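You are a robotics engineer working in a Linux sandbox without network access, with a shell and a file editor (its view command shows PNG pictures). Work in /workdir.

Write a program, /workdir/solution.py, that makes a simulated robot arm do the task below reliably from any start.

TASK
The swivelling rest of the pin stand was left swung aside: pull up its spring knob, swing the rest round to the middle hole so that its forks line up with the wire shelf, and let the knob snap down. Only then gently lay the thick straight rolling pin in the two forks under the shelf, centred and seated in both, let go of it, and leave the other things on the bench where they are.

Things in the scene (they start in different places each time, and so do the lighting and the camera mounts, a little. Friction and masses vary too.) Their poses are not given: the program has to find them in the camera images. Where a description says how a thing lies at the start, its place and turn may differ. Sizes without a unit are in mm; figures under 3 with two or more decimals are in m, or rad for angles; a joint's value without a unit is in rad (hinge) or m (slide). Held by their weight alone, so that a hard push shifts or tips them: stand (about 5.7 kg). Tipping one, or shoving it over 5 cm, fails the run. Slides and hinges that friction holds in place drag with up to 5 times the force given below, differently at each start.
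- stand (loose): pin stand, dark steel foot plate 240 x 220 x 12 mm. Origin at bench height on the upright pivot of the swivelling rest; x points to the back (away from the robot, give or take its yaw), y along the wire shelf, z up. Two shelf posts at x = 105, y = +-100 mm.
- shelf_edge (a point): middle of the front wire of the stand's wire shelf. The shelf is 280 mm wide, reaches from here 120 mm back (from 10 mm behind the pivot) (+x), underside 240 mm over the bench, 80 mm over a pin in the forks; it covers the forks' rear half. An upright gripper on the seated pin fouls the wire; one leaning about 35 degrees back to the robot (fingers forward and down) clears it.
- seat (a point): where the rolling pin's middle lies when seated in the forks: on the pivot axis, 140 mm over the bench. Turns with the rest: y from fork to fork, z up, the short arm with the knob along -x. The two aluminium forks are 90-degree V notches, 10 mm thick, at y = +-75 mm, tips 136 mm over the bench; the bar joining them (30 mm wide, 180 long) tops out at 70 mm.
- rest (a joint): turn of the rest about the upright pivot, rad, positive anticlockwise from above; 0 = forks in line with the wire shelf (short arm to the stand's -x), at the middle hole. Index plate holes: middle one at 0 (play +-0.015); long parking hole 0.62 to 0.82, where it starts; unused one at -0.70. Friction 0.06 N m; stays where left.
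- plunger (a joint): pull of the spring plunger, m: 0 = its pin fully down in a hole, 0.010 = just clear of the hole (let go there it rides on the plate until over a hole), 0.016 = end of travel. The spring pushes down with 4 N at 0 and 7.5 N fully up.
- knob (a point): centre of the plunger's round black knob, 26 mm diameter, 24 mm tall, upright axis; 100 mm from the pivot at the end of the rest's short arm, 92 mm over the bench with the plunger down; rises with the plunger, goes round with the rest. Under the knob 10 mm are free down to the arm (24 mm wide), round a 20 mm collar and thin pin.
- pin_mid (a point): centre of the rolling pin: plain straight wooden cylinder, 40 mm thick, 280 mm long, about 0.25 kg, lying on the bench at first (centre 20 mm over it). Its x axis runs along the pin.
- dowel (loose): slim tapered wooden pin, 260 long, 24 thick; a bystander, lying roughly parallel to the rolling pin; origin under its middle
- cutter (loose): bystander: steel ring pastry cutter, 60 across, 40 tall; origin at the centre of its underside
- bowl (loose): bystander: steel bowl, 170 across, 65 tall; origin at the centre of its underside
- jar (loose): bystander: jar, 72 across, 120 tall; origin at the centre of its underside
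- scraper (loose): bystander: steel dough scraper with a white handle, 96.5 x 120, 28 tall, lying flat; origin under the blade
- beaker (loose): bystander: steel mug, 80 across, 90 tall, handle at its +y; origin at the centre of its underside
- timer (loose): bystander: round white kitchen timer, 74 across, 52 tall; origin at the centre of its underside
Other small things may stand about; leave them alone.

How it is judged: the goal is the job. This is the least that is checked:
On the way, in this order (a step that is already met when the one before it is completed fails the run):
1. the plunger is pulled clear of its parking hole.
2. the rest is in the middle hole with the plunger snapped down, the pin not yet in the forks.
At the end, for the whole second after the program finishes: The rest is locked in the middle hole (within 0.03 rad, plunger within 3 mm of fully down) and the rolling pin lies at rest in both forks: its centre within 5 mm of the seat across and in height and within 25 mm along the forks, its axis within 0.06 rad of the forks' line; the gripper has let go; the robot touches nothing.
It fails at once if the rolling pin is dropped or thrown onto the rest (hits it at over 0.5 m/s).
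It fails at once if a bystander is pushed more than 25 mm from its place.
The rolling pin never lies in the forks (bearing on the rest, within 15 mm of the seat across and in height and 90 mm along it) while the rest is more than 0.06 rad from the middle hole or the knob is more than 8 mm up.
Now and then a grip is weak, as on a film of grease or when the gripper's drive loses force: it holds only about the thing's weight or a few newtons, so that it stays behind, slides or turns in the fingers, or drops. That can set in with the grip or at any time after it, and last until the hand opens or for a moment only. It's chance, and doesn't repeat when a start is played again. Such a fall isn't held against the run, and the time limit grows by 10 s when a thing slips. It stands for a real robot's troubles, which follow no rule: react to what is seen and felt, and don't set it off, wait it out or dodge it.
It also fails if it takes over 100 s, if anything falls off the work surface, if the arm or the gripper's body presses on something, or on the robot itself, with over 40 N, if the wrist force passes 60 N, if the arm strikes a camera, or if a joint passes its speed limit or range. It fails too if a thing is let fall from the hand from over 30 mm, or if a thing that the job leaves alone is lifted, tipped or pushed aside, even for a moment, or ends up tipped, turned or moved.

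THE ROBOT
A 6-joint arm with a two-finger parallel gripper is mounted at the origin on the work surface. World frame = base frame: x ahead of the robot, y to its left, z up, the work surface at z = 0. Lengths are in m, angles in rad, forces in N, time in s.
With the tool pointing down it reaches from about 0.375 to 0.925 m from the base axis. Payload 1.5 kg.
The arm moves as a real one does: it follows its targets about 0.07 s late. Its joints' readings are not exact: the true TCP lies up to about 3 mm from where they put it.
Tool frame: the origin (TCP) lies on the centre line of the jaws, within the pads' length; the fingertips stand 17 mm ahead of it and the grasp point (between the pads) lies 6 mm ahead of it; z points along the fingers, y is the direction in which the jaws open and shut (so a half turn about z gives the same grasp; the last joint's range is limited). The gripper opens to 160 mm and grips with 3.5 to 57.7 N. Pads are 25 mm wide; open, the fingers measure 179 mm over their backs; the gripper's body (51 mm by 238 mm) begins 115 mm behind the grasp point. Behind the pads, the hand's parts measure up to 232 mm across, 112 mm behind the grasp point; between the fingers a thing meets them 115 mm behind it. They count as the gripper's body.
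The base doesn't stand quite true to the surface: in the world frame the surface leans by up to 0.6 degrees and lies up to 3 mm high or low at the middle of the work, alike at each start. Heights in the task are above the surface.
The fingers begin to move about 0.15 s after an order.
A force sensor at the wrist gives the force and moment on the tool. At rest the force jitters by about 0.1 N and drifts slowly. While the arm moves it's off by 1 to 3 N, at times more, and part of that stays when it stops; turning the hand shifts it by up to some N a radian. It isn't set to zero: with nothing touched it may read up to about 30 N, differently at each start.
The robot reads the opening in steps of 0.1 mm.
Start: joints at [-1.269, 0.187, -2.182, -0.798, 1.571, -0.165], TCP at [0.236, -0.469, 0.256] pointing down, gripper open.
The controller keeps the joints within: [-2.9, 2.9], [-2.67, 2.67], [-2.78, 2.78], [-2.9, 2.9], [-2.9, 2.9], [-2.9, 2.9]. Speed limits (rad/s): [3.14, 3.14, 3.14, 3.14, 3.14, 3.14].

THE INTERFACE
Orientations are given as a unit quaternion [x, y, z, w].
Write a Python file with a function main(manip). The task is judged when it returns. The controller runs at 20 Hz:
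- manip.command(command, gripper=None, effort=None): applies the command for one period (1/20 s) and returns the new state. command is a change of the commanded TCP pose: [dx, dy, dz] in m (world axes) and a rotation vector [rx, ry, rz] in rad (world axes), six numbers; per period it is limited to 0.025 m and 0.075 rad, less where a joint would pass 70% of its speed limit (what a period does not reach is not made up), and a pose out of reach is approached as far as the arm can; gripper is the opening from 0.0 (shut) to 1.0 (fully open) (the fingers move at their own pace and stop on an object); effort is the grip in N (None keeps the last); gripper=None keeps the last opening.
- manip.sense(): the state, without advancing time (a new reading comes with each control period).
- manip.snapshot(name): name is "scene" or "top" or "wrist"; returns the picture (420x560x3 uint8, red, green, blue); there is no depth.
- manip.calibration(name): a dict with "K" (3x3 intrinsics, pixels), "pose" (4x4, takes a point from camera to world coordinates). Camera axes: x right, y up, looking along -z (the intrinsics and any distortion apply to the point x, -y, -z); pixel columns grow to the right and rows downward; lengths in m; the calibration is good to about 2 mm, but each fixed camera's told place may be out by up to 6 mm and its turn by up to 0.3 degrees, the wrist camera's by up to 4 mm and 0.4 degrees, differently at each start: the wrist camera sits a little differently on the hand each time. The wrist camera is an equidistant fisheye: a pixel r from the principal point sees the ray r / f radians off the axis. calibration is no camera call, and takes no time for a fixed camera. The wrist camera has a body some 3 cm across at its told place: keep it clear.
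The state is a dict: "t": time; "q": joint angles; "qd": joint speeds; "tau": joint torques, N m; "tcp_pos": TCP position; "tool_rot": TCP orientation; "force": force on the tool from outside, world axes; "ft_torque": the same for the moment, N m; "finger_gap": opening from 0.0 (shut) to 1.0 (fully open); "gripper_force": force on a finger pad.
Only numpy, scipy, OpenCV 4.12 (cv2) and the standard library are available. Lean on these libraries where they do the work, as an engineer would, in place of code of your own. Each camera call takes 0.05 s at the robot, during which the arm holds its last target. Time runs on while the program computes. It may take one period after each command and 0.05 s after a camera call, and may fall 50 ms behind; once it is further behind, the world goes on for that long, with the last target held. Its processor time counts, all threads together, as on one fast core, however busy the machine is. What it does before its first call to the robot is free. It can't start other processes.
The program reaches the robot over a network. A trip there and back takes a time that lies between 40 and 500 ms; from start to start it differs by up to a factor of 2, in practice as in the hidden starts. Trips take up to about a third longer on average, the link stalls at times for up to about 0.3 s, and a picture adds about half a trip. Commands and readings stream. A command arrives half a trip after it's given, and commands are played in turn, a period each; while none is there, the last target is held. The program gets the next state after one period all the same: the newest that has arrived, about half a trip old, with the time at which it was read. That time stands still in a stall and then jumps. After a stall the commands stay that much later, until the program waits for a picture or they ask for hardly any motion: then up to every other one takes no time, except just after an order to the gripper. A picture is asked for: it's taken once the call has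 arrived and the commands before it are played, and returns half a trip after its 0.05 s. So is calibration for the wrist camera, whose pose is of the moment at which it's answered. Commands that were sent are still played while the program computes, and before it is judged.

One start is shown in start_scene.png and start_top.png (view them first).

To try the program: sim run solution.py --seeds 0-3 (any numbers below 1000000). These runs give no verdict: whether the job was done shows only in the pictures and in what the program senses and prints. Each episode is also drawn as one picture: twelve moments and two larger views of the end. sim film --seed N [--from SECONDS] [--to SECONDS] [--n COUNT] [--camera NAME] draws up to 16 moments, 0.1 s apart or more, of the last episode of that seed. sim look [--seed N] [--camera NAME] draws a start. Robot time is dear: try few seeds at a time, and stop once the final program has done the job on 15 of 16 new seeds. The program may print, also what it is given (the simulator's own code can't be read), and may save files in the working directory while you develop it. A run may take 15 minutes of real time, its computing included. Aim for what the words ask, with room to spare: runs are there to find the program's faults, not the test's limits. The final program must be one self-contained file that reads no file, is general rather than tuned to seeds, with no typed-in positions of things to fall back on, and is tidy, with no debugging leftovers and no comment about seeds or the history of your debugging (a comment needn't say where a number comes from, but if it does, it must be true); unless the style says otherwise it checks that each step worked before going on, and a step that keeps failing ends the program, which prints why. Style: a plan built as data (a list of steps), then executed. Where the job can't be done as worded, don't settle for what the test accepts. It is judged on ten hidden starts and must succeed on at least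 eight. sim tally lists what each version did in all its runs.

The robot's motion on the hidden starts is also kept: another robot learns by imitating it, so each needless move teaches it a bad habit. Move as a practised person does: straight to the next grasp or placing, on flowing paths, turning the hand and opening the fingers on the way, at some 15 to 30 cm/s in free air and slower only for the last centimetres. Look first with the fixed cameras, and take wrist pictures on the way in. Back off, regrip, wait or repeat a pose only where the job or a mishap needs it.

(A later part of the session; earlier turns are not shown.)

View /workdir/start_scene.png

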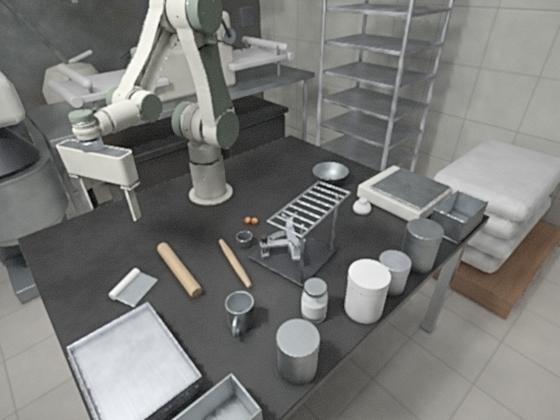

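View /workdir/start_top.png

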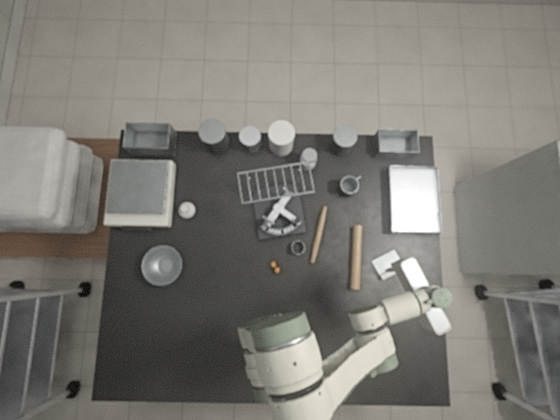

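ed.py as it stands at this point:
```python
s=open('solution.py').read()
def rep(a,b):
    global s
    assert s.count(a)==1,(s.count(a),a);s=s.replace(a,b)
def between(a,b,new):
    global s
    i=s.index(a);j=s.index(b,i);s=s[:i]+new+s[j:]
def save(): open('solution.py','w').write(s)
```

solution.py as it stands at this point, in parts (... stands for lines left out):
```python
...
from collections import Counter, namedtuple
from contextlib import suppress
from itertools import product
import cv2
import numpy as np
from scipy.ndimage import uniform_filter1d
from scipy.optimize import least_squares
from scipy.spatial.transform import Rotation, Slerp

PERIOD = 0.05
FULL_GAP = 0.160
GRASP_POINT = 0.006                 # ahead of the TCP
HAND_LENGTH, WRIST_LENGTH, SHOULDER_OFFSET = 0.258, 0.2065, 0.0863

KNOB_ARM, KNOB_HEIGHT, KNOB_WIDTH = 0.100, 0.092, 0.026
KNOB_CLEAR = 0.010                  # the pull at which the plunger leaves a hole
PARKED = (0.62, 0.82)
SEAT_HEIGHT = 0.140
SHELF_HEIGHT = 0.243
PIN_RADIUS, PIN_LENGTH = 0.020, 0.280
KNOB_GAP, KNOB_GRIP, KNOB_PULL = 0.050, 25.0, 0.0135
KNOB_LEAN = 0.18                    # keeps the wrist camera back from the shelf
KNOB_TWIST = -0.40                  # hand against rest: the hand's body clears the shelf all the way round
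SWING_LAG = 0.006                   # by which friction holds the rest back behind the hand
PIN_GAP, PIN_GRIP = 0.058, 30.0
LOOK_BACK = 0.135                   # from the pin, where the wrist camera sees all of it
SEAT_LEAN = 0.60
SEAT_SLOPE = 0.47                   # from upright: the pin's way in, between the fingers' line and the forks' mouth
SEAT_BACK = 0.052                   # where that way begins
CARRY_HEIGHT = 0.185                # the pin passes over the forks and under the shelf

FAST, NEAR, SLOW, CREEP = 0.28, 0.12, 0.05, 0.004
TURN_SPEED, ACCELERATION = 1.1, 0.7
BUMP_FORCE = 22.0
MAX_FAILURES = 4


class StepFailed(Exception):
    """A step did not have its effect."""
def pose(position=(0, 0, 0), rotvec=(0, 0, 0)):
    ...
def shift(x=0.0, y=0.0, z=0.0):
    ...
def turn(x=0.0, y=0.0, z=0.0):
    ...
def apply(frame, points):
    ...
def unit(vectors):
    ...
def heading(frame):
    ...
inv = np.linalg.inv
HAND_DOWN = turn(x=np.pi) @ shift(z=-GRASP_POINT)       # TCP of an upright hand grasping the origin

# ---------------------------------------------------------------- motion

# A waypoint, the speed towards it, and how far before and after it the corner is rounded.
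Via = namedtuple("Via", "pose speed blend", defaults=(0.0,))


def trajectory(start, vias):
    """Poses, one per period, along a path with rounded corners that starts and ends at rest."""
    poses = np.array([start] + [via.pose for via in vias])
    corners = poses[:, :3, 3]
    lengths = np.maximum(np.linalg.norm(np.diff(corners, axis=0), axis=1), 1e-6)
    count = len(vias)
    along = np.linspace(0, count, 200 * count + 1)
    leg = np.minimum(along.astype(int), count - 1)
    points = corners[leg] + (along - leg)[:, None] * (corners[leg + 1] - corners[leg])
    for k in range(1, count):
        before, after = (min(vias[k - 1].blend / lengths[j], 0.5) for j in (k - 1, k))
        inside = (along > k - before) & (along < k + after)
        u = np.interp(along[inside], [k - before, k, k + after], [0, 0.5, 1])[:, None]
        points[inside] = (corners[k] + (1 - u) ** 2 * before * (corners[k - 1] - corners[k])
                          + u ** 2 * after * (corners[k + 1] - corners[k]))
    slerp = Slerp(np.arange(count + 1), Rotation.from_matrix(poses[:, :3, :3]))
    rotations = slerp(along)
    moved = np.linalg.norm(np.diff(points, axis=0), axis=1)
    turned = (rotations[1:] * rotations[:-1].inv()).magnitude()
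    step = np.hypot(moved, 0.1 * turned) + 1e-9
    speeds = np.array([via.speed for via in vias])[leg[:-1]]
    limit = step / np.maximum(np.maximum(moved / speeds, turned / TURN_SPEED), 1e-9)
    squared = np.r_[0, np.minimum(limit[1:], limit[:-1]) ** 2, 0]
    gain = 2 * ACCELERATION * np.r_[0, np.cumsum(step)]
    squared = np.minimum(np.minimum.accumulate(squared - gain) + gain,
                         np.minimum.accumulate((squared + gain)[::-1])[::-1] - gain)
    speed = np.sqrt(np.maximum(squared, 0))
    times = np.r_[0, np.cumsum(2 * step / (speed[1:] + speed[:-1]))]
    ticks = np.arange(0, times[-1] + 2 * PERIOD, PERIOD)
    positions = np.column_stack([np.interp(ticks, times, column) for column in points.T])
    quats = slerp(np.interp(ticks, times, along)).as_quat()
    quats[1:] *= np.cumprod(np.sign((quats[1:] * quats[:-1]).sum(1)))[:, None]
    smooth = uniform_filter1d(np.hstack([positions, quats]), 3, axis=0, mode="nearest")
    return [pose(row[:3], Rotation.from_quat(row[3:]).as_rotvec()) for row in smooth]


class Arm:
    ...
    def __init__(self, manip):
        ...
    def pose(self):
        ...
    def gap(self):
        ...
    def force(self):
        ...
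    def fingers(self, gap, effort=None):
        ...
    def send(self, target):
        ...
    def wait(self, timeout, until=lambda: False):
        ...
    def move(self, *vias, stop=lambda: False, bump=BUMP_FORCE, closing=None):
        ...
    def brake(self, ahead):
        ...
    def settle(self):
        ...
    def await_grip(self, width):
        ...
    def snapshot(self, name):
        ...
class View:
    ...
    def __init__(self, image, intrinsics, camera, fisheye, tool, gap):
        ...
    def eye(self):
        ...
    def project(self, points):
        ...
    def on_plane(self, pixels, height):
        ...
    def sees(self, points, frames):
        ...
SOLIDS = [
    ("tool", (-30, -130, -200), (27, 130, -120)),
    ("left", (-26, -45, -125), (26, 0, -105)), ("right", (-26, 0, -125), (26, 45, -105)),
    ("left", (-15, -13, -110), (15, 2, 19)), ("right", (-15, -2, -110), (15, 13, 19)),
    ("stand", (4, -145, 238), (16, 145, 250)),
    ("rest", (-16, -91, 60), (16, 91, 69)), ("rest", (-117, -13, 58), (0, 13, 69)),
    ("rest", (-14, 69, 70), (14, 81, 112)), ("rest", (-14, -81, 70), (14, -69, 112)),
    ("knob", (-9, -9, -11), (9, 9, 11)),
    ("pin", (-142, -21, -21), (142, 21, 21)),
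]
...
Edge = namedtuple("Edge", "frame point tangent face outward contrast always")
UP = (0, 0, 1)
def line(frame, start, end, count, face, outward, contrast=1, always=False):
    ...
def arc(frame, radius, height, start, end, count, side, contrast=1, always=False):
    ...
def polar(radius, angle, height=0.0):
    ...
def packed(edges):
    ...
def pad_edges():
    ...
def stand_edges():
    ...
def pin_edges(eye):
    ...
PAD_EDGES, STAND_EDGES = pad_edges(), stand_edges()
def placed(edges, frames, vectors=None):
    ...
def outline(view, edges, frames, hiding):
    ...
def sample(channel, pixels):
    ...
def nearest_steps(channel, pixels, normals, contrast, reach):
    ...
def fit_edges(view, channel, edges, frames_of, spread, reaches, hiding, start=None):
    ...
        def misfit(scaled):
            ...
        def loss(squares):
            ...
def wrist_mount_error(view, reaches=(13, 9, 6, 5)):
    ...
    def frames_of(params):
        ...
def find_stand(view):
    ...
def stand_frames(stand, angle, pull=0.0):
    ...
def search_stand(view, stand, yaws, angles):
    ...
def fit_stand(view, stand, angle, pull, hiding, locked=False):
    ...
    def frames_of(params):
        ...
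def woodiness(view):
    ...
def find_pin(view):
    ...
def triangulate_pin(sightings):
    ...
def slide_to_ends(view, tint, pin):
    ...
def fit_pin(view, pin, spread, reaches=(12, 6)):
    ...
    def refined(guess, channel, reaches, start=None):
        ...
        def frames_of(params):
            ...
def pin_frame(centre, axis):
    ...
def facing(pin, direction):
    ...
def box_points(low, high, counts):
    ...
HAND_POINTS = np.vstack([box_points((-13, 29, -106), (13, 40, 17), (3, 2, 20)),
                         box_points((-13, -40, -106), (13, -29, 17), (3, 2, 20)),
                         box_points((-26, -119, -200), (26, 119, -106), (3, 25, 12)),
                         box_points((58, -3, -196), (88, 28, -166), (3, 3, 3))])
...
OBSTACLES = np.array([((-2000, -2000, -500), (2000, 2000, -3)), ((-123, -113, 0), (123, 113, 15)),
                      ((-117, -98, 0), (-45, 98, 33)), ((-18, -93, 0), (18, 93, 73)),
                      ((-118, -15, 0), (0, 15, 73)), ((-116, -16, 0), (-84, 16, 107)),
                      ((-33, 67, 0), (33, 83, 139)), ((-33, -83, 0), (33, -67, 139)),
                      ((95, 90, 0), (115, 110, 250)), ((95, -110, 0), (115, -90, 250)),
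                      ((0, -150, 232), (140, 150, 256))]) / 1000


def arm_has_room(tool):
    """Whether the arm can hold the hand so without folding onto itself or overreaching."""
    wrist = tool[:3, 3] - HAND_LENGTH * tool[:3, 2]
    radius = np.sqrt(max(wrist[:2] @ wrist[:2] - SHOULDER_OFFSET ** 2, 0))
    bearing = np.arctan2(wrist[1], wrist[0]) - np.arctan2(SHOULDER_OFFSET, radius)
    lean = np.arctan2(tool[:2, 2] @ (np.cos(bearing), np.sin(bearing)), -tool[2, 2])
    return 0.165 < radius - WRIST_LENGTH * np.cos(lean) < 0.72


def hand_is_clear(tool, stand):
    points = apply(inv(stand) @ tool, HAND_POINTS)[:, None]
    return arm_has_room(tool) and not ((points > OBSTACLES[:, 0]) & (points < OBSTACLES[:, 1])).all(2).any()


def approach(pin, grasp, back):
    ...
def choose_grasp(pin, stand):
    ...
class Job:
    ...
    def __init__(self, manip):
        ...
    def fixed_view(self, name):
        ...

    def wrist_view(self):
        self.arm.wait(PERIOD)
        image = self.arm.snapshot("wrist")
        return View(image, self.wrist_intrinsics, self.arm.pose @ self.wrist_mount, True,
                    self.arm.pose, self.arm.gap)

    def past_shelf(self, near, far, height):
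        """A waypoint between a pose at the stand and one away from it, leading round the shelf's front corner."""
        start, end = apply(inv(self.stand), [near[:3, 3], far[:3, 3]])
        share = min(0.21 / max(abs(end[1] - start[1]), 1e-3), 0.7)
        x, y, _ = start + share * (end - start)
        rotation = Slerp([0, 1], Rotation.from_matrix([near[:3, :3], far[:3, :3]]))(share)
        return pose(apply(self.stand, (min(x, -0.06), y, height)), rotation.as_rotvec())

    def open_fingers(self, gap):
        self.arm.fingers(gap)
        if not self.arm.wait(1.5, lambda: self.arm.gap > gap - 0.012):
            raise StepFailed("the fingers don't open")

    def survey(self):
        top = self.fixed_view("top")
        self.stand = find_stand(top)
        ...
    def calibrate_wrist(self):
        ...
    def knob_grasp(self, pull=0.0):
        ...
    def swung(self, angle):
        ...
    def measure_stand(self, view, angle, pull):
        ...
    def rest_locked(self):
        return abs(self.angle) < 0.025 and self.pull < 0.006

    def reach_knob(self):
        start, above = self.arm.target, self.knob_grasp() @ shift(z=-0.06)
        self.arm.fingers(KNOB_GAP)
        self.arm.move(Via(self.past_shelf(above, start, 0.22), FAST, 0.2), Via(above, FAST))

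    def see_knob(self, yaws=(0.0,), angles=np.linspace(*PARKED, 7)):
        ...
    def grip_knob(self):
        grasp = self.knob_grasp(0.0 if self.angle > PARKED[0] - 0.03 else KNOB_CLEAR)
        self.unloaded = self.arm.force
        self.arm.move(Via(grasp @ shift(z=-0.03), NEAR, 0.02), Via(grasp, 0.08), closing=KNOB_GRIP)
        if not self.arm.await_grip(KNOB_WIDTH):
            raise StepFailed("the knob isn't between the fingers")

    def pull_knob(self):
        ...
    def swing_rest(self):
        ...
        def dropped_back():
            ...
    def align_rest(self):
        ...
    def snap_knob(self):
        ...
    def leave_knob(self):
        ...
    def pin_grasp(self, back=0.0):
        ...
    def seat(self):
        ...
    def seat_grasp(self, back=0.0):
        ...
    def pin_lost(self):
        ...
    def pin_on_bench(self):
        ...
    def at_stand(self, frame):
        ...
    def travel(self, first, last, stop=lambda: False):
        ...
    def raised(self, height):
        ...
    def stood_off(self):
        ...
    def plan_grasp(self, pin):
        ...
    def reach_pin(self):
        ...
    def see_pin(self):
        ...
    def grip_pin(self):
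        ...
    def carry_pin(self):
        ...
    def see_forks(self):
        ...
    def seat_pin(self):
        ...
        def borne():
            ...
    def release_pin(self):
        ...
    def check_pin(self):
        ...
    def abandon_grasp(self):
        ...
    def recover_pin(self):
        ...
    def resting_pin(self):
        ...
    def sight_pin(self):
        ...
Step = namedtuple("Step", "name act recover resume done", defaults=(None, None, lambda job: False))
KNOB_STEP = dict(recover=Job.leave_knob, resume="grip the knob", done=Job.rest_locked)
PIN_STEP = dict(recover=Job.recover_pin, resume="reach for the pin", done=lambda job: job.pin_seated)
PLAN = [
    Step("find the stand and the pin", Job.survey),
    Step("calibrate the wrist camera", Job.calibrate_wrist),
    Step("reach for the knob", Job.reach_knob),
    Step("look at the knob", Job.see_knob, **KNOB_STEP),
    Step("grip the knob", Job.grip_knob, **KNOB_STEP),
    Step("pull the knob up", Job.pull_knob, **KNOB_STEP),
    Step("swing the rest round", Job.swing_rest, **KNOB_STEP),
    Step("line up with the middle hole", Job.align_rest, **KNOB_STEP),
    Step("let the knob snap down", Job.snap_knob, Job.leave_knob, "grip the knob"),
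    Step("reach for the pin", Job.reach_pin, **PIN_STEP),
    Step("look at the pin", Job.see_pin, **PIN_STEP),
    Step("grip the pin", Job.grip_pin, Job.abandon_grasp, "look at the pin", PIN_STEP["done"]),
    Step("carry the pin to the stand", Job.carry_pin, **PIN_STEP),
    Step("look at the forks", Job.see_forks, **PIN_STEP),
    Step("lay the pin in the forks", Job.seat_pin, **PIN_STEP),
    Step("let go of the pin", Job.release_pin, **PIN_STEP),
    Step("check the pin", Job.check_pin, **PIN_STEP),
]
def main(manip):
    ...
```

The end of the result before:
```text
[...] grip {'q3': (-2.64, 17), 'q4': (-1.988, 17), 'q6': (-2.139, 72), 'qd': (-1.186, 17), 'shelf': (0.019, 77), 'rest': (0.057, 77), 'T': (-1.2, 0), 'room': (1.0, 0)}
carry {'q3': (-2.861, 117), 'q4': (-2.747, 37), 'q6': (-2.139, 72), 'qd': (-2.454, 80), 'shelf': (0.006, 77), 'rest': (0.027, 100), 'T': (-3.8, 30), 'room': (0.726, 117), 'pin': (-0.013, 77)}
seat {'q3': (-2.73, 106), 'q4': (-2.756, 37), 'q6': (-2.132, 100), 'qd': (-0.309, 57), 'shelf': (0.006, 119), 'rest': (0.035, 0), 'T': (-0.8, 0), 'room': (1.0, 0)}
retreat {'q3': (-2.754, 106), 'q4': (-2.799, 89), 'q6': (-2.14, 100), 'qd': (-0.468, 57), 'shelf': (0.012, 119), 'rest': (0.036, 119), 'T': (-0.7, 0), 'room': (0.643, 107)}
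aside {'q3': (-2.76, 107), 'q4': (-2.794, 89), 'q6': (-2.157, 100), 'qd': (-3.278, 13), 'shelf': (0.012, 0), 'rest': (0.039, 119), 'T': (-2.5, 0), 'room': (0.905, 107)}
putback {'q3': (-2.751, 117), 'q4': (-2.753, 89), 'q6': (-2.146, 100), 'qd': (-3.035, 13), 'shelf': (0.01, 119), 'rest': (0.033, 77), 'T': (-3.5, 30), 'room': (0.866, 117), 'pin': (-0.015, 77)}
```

```bash
cd /workdir; python3 - <<'E'
from ed import *
rep("HAND_LENGTH, WRIST_LENGTH, SHOULDER_OFFSET = 0.258, 0.2065, 0.0863\n","SHOULDER_HEIGHT, SHOULDER_OFFSET = 0.3396, 0.0863\nUPPER_ARM, FOREARM, WRIST_LINK, HAND_LINK = 0.4205, 0.3339, 0.2065, 0.2582\n")
rep("TURN_SPEED, ACCELERATION = 1.1, 0.7","TURN_SPEED, JOINT_SPEED, ACCELERATION = 1.1, 1.8, 0.7")
between("def arm_has_room","def hand_is_clear",'''def arm_has_room(tool):
    """Whether the arm can hold the hand so without folding onto itself or overreaching."""
    elbow, wrist = arm_fold(tool[:3, 3], tool[:3, 2])
    return -2.76 < elbow < -0.3 and wrist > -2.82


''')
rep("def trajectory(start, vias):",'''def arm_fold(position, pointing):
    """The elbow's and the first wrist joint's angles for TCP positions and directions of the fingers."""
    x, y, z = (position - HAND_LINK * pointing).T
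    radius = np.sqrt(np.maximum(x ** 2 + y ** 2 - SHOULDER_OFFSET ** 2, 0))
    bearing = np.arctan2(y, x) - np.arctan2(SHOULDER_OFFSET, radius)
    lean = np.arctan2(pointing.T[0] * np.cos(bearing) + pointing.T[1] * np.sin(bearing), -pointing.T[2])
    out, up = radius - WRIST_LINK * np.cos(lean), z - SHOULDER_HEIGHT - WRIST_LINK * np.sin(lean)
    elbow = -np.arccos(np.clip((out ** 2 + up ** 2 - UPPER_ARM ** 2 - FOREARM ** 2) / (2 * UPPER_ARM * FOREARM), -1, 1))
    shoulder = np.arctan2(out, up) + np.arctan2(FOREARM * np.sin(elbow), UPPER_ARM + FOREARM * np.cos(elbow))
    return elbow, np.pi / 2 - lean - shoulder + elbow


def trajectory(start, vias):''')
rep('''    limit = step / np.maximum(np.maximum(moved / speeds, turned / TURN_SPEED), 1e-9)
''','''    folded = np.abs(np.diff(arm_fold(points, rotations.apply((0, 0, 1))))).max(0)
    limit = step / np.maximum(np.max([moved / speeds, turned / TURN_SPEED, folded / JOINT_SPEED], axis=0), 1e-9)
''')
between("    def past_shelf","    def open_fingers",'''    def past_shelf(self, near, far, height):
        """An upright waypoint between a pose at the stand and one away from it, before the shelf's corner."""
        start, end = apply(inv(self.stand), [near[:3, 3], far[:3, 3]])
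        share = min(0.26 / max(abs(end[1] - start[1]), 1e-3), 1.0 if end[0] > -0.06 else 0.6)
        x, y, _ = start + share * (end - start)
        point = np.array([min(x, -0.06), y, height])
        to_near, to_far = np.linalg.norm([start, end] - point, axis=1)
        halfway = Slerp([0, 1], Rotation.from_matrix([near[:3, :3], far[:3, :3]]))(to_near / (to_near + to_far))
        return shift(*apply(self.stand, point)) @ turn(z=heading(halfway.as_matrix())) @ turn(x=np.pi)

''')
rep("halfway = Slerp","turned = Slerp");rep("heading(halfway.","heading(turned.")
rep("self.knob_grasp() @ shift(z=-0.06)","shift(z=0.06) @ self.knob_grasp()")
rep("Via(grasp @ shift(z=-0.03), NEAR, 0.02)","Via(shift(z=0.03) @ grasp, NEAR, 0.02)")
rep("self.pull < 0.006","self.pull < 0.005")
save()
E
python3 paths.py
cat > fold.py <<'E'
def main(manip):
    np.set_printoptions(suppress=True,precision=2,linewidth=200)
    j=Job(manip);a=j.arm;a.wait(.5);a.snapshot('top');j.stand=turn(z=-1.05)@shift(.52,.08,0)@turn(z=.15);j.angle=.62;j.pin_side=-1;j.hold=HAND_DOWN
    def go(n,p):
        a.move(Via(p,.1));a.wait(.5);print(n,a.state['q'],(a.pose-a.target)[:3,3]*1e3,a.state['tau'])
    a.fingers(.05);go('look',shift(z=.06)@j.knob_grasp());go('knob',j.knob_grasp());j.angle=.2;go('knob',j.knob_grasp(.013));go('up',j.stood_off())
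    go('seat',j.seat_grasp(.02));go('pre',j.seat_grasp(SEAT_BACK));go('ret',j.seat_grasp()@shift(z=-.055))
E
cat solution.py fold.py > run2.py; sim run run2.py --seeds 4
```

```text
special 77 0.29552020666133955 0.0 [ 0.0494 -0.24    0.021 ]
reach_knob {'q3': (-2.749, 80), 'q4': (-1.851, 80), 'q6': (-0.982, 15), 'qd': (-0.965, 80), 'shelf': (0.028, 81), 'rest': (0.015, 30), 'T': (-3.45, 0), 'room': (1.0, 0)}
down {'q3': (-2.737, 80), 'q4': (-2.132, 80), 'q6': (-0.982, 15), 'qd': (-0.619, 80), 'shelf': (0.025, 81), 'rest': (0.003, 105), 'T': (-0.75, 0), 'room': (1.0, 0)}
swing {'q3': (-2.752, 77), 'q4': (-2.175, 77), 'q6': (-1.039, 100), 'qd': (-1.083, 85), 'shelf': (0.028, 81), 'rest': (0.0, 0), 'T': (-1.3, 15), 'room': (1.0, 0)}
reach_pin {'q3': (-2.752, 77), 'q4': (-2.172, 77), 'q6': (-2.139, 72), 'qd': (-1.807, 77), 'shelf': (0.027, 107), 'rest': (0.008, 0), 'T': (-3.55, 30), 'room': (1.0, 0)}
grip {'q3': (-2.64, 17), 'q4': (-1.988, 17), 'q6': (-2.139, 72), 'qd': (-1.186, 17), 'shelf': (0.019, 77), 'rest': (0.057, 77), 'T': (-1.2, 0), 'room': (1.0, 0)}
carry {'q3': (-2.764, 80), 'q4': (-2.747, 37), 'q6': (-2.139, 72), 'qd': (-1.812, 80), 'shelf': (0.006, 0), 'rest': (0.027, 107), 'T': (-3.8, 30), 'room': (0.941, 80), 'pin': (0.012, 77)}
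seat {'q3': (-2.73, 106), 'q4': (-2.756, 37), 'q6': (-2.132, 100), 'qd': (-0.309, 57), 'shelf': (0.006, 119), 'rest': (0.035, 0), 'T': (-0.8, 0), 'room': (1.0, 0)}
retreat {'q3': (-2.754, 106), 'q4': (-2.799, 89), 'q6': (-2.14, 100), 'qd': (-0.468, 57), 'shelf': (0.012, 119), 'rest': (0.036, 119), 'T': (-0.7, 0), 'room': (1.0, 0)}
aside {'q3': (-2.76, 107), 'q4': (-2.794, 89), 'q6': (-2.157, 100), 'qd': (-1.807, 106), 'shelf': (0.012, 0), 'rest': (0.037, 1), 'T': (-2.65, 3), 'room': (0.962, 77)}
putback {'q3': (-2.719, 96), 'q4': (-2.753, 89), 'q6': (-2.146, 100), 'qd': (-1.811, 107), 'shelf': (0.01, 119), 'rest': (0.034, 90), 'T': (-3.5, 30), 'room': (1.0, 0), 'pin': (-0.001, 119)}
seed 4: ran (12.7 s)
  peaks (forces smoothed over 0.04 s; joint_speed as a share of its limit): {'wrist_N': 1.54, 'joint_speed': 0.39}
  printed:
    look [-1.28  0.46 -2.66 -1.71  1.68 -0.6 ] [ 1.82 -5.15  4.61] [ -2.99 -34.5    6.63  -6.2    0.37  -0.13]
    knob [-1.29  0.77 -2.67 -2.03  1.68 -0.6 ] [ 1.73 -5.89  4.71] [ -1.64 -42.32  -1.01  -6.     0.38  -0.14]
    knob [-1.15  0.78 -2.74 -2.14  1.58 -0.05] [ 2.08 -5.55  5.16] [ -1.51 -38.28  -3.21  -6.12  -0.17   0.13]
    up [-1.15  0.25 -2.63 -1.41  1.57 -0.05] [ 0.49 -3.64  4.06] [  3.33 -23.5   13.12  -4.9   -0.12   0.13]
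    seat [-1.12  1.04 -2.64 -2.69  1.68  1.38] [ 2.25 -6.18  3.88] [  0.34 -47.78  -6.72  -5.91   0.01   0.13]
    pre [-1.13  0.94 -2.71 -2.67  1.69  1.38] [ 1.58 -5.13  4.8 ] [ -2.54 -40.21  -3.18  -4.82   0.33  -0.13]
    ret [-1.14  0.97 -2.73 -2.72  1.69  1.37] [ 1.43 -5.09  3.86] [ -1.63 -47.02  -5.21  -5.92   0.34  -0.14]
seed 4 drawn, picture: /workdir/pics/film_14_4.png
1 run
```

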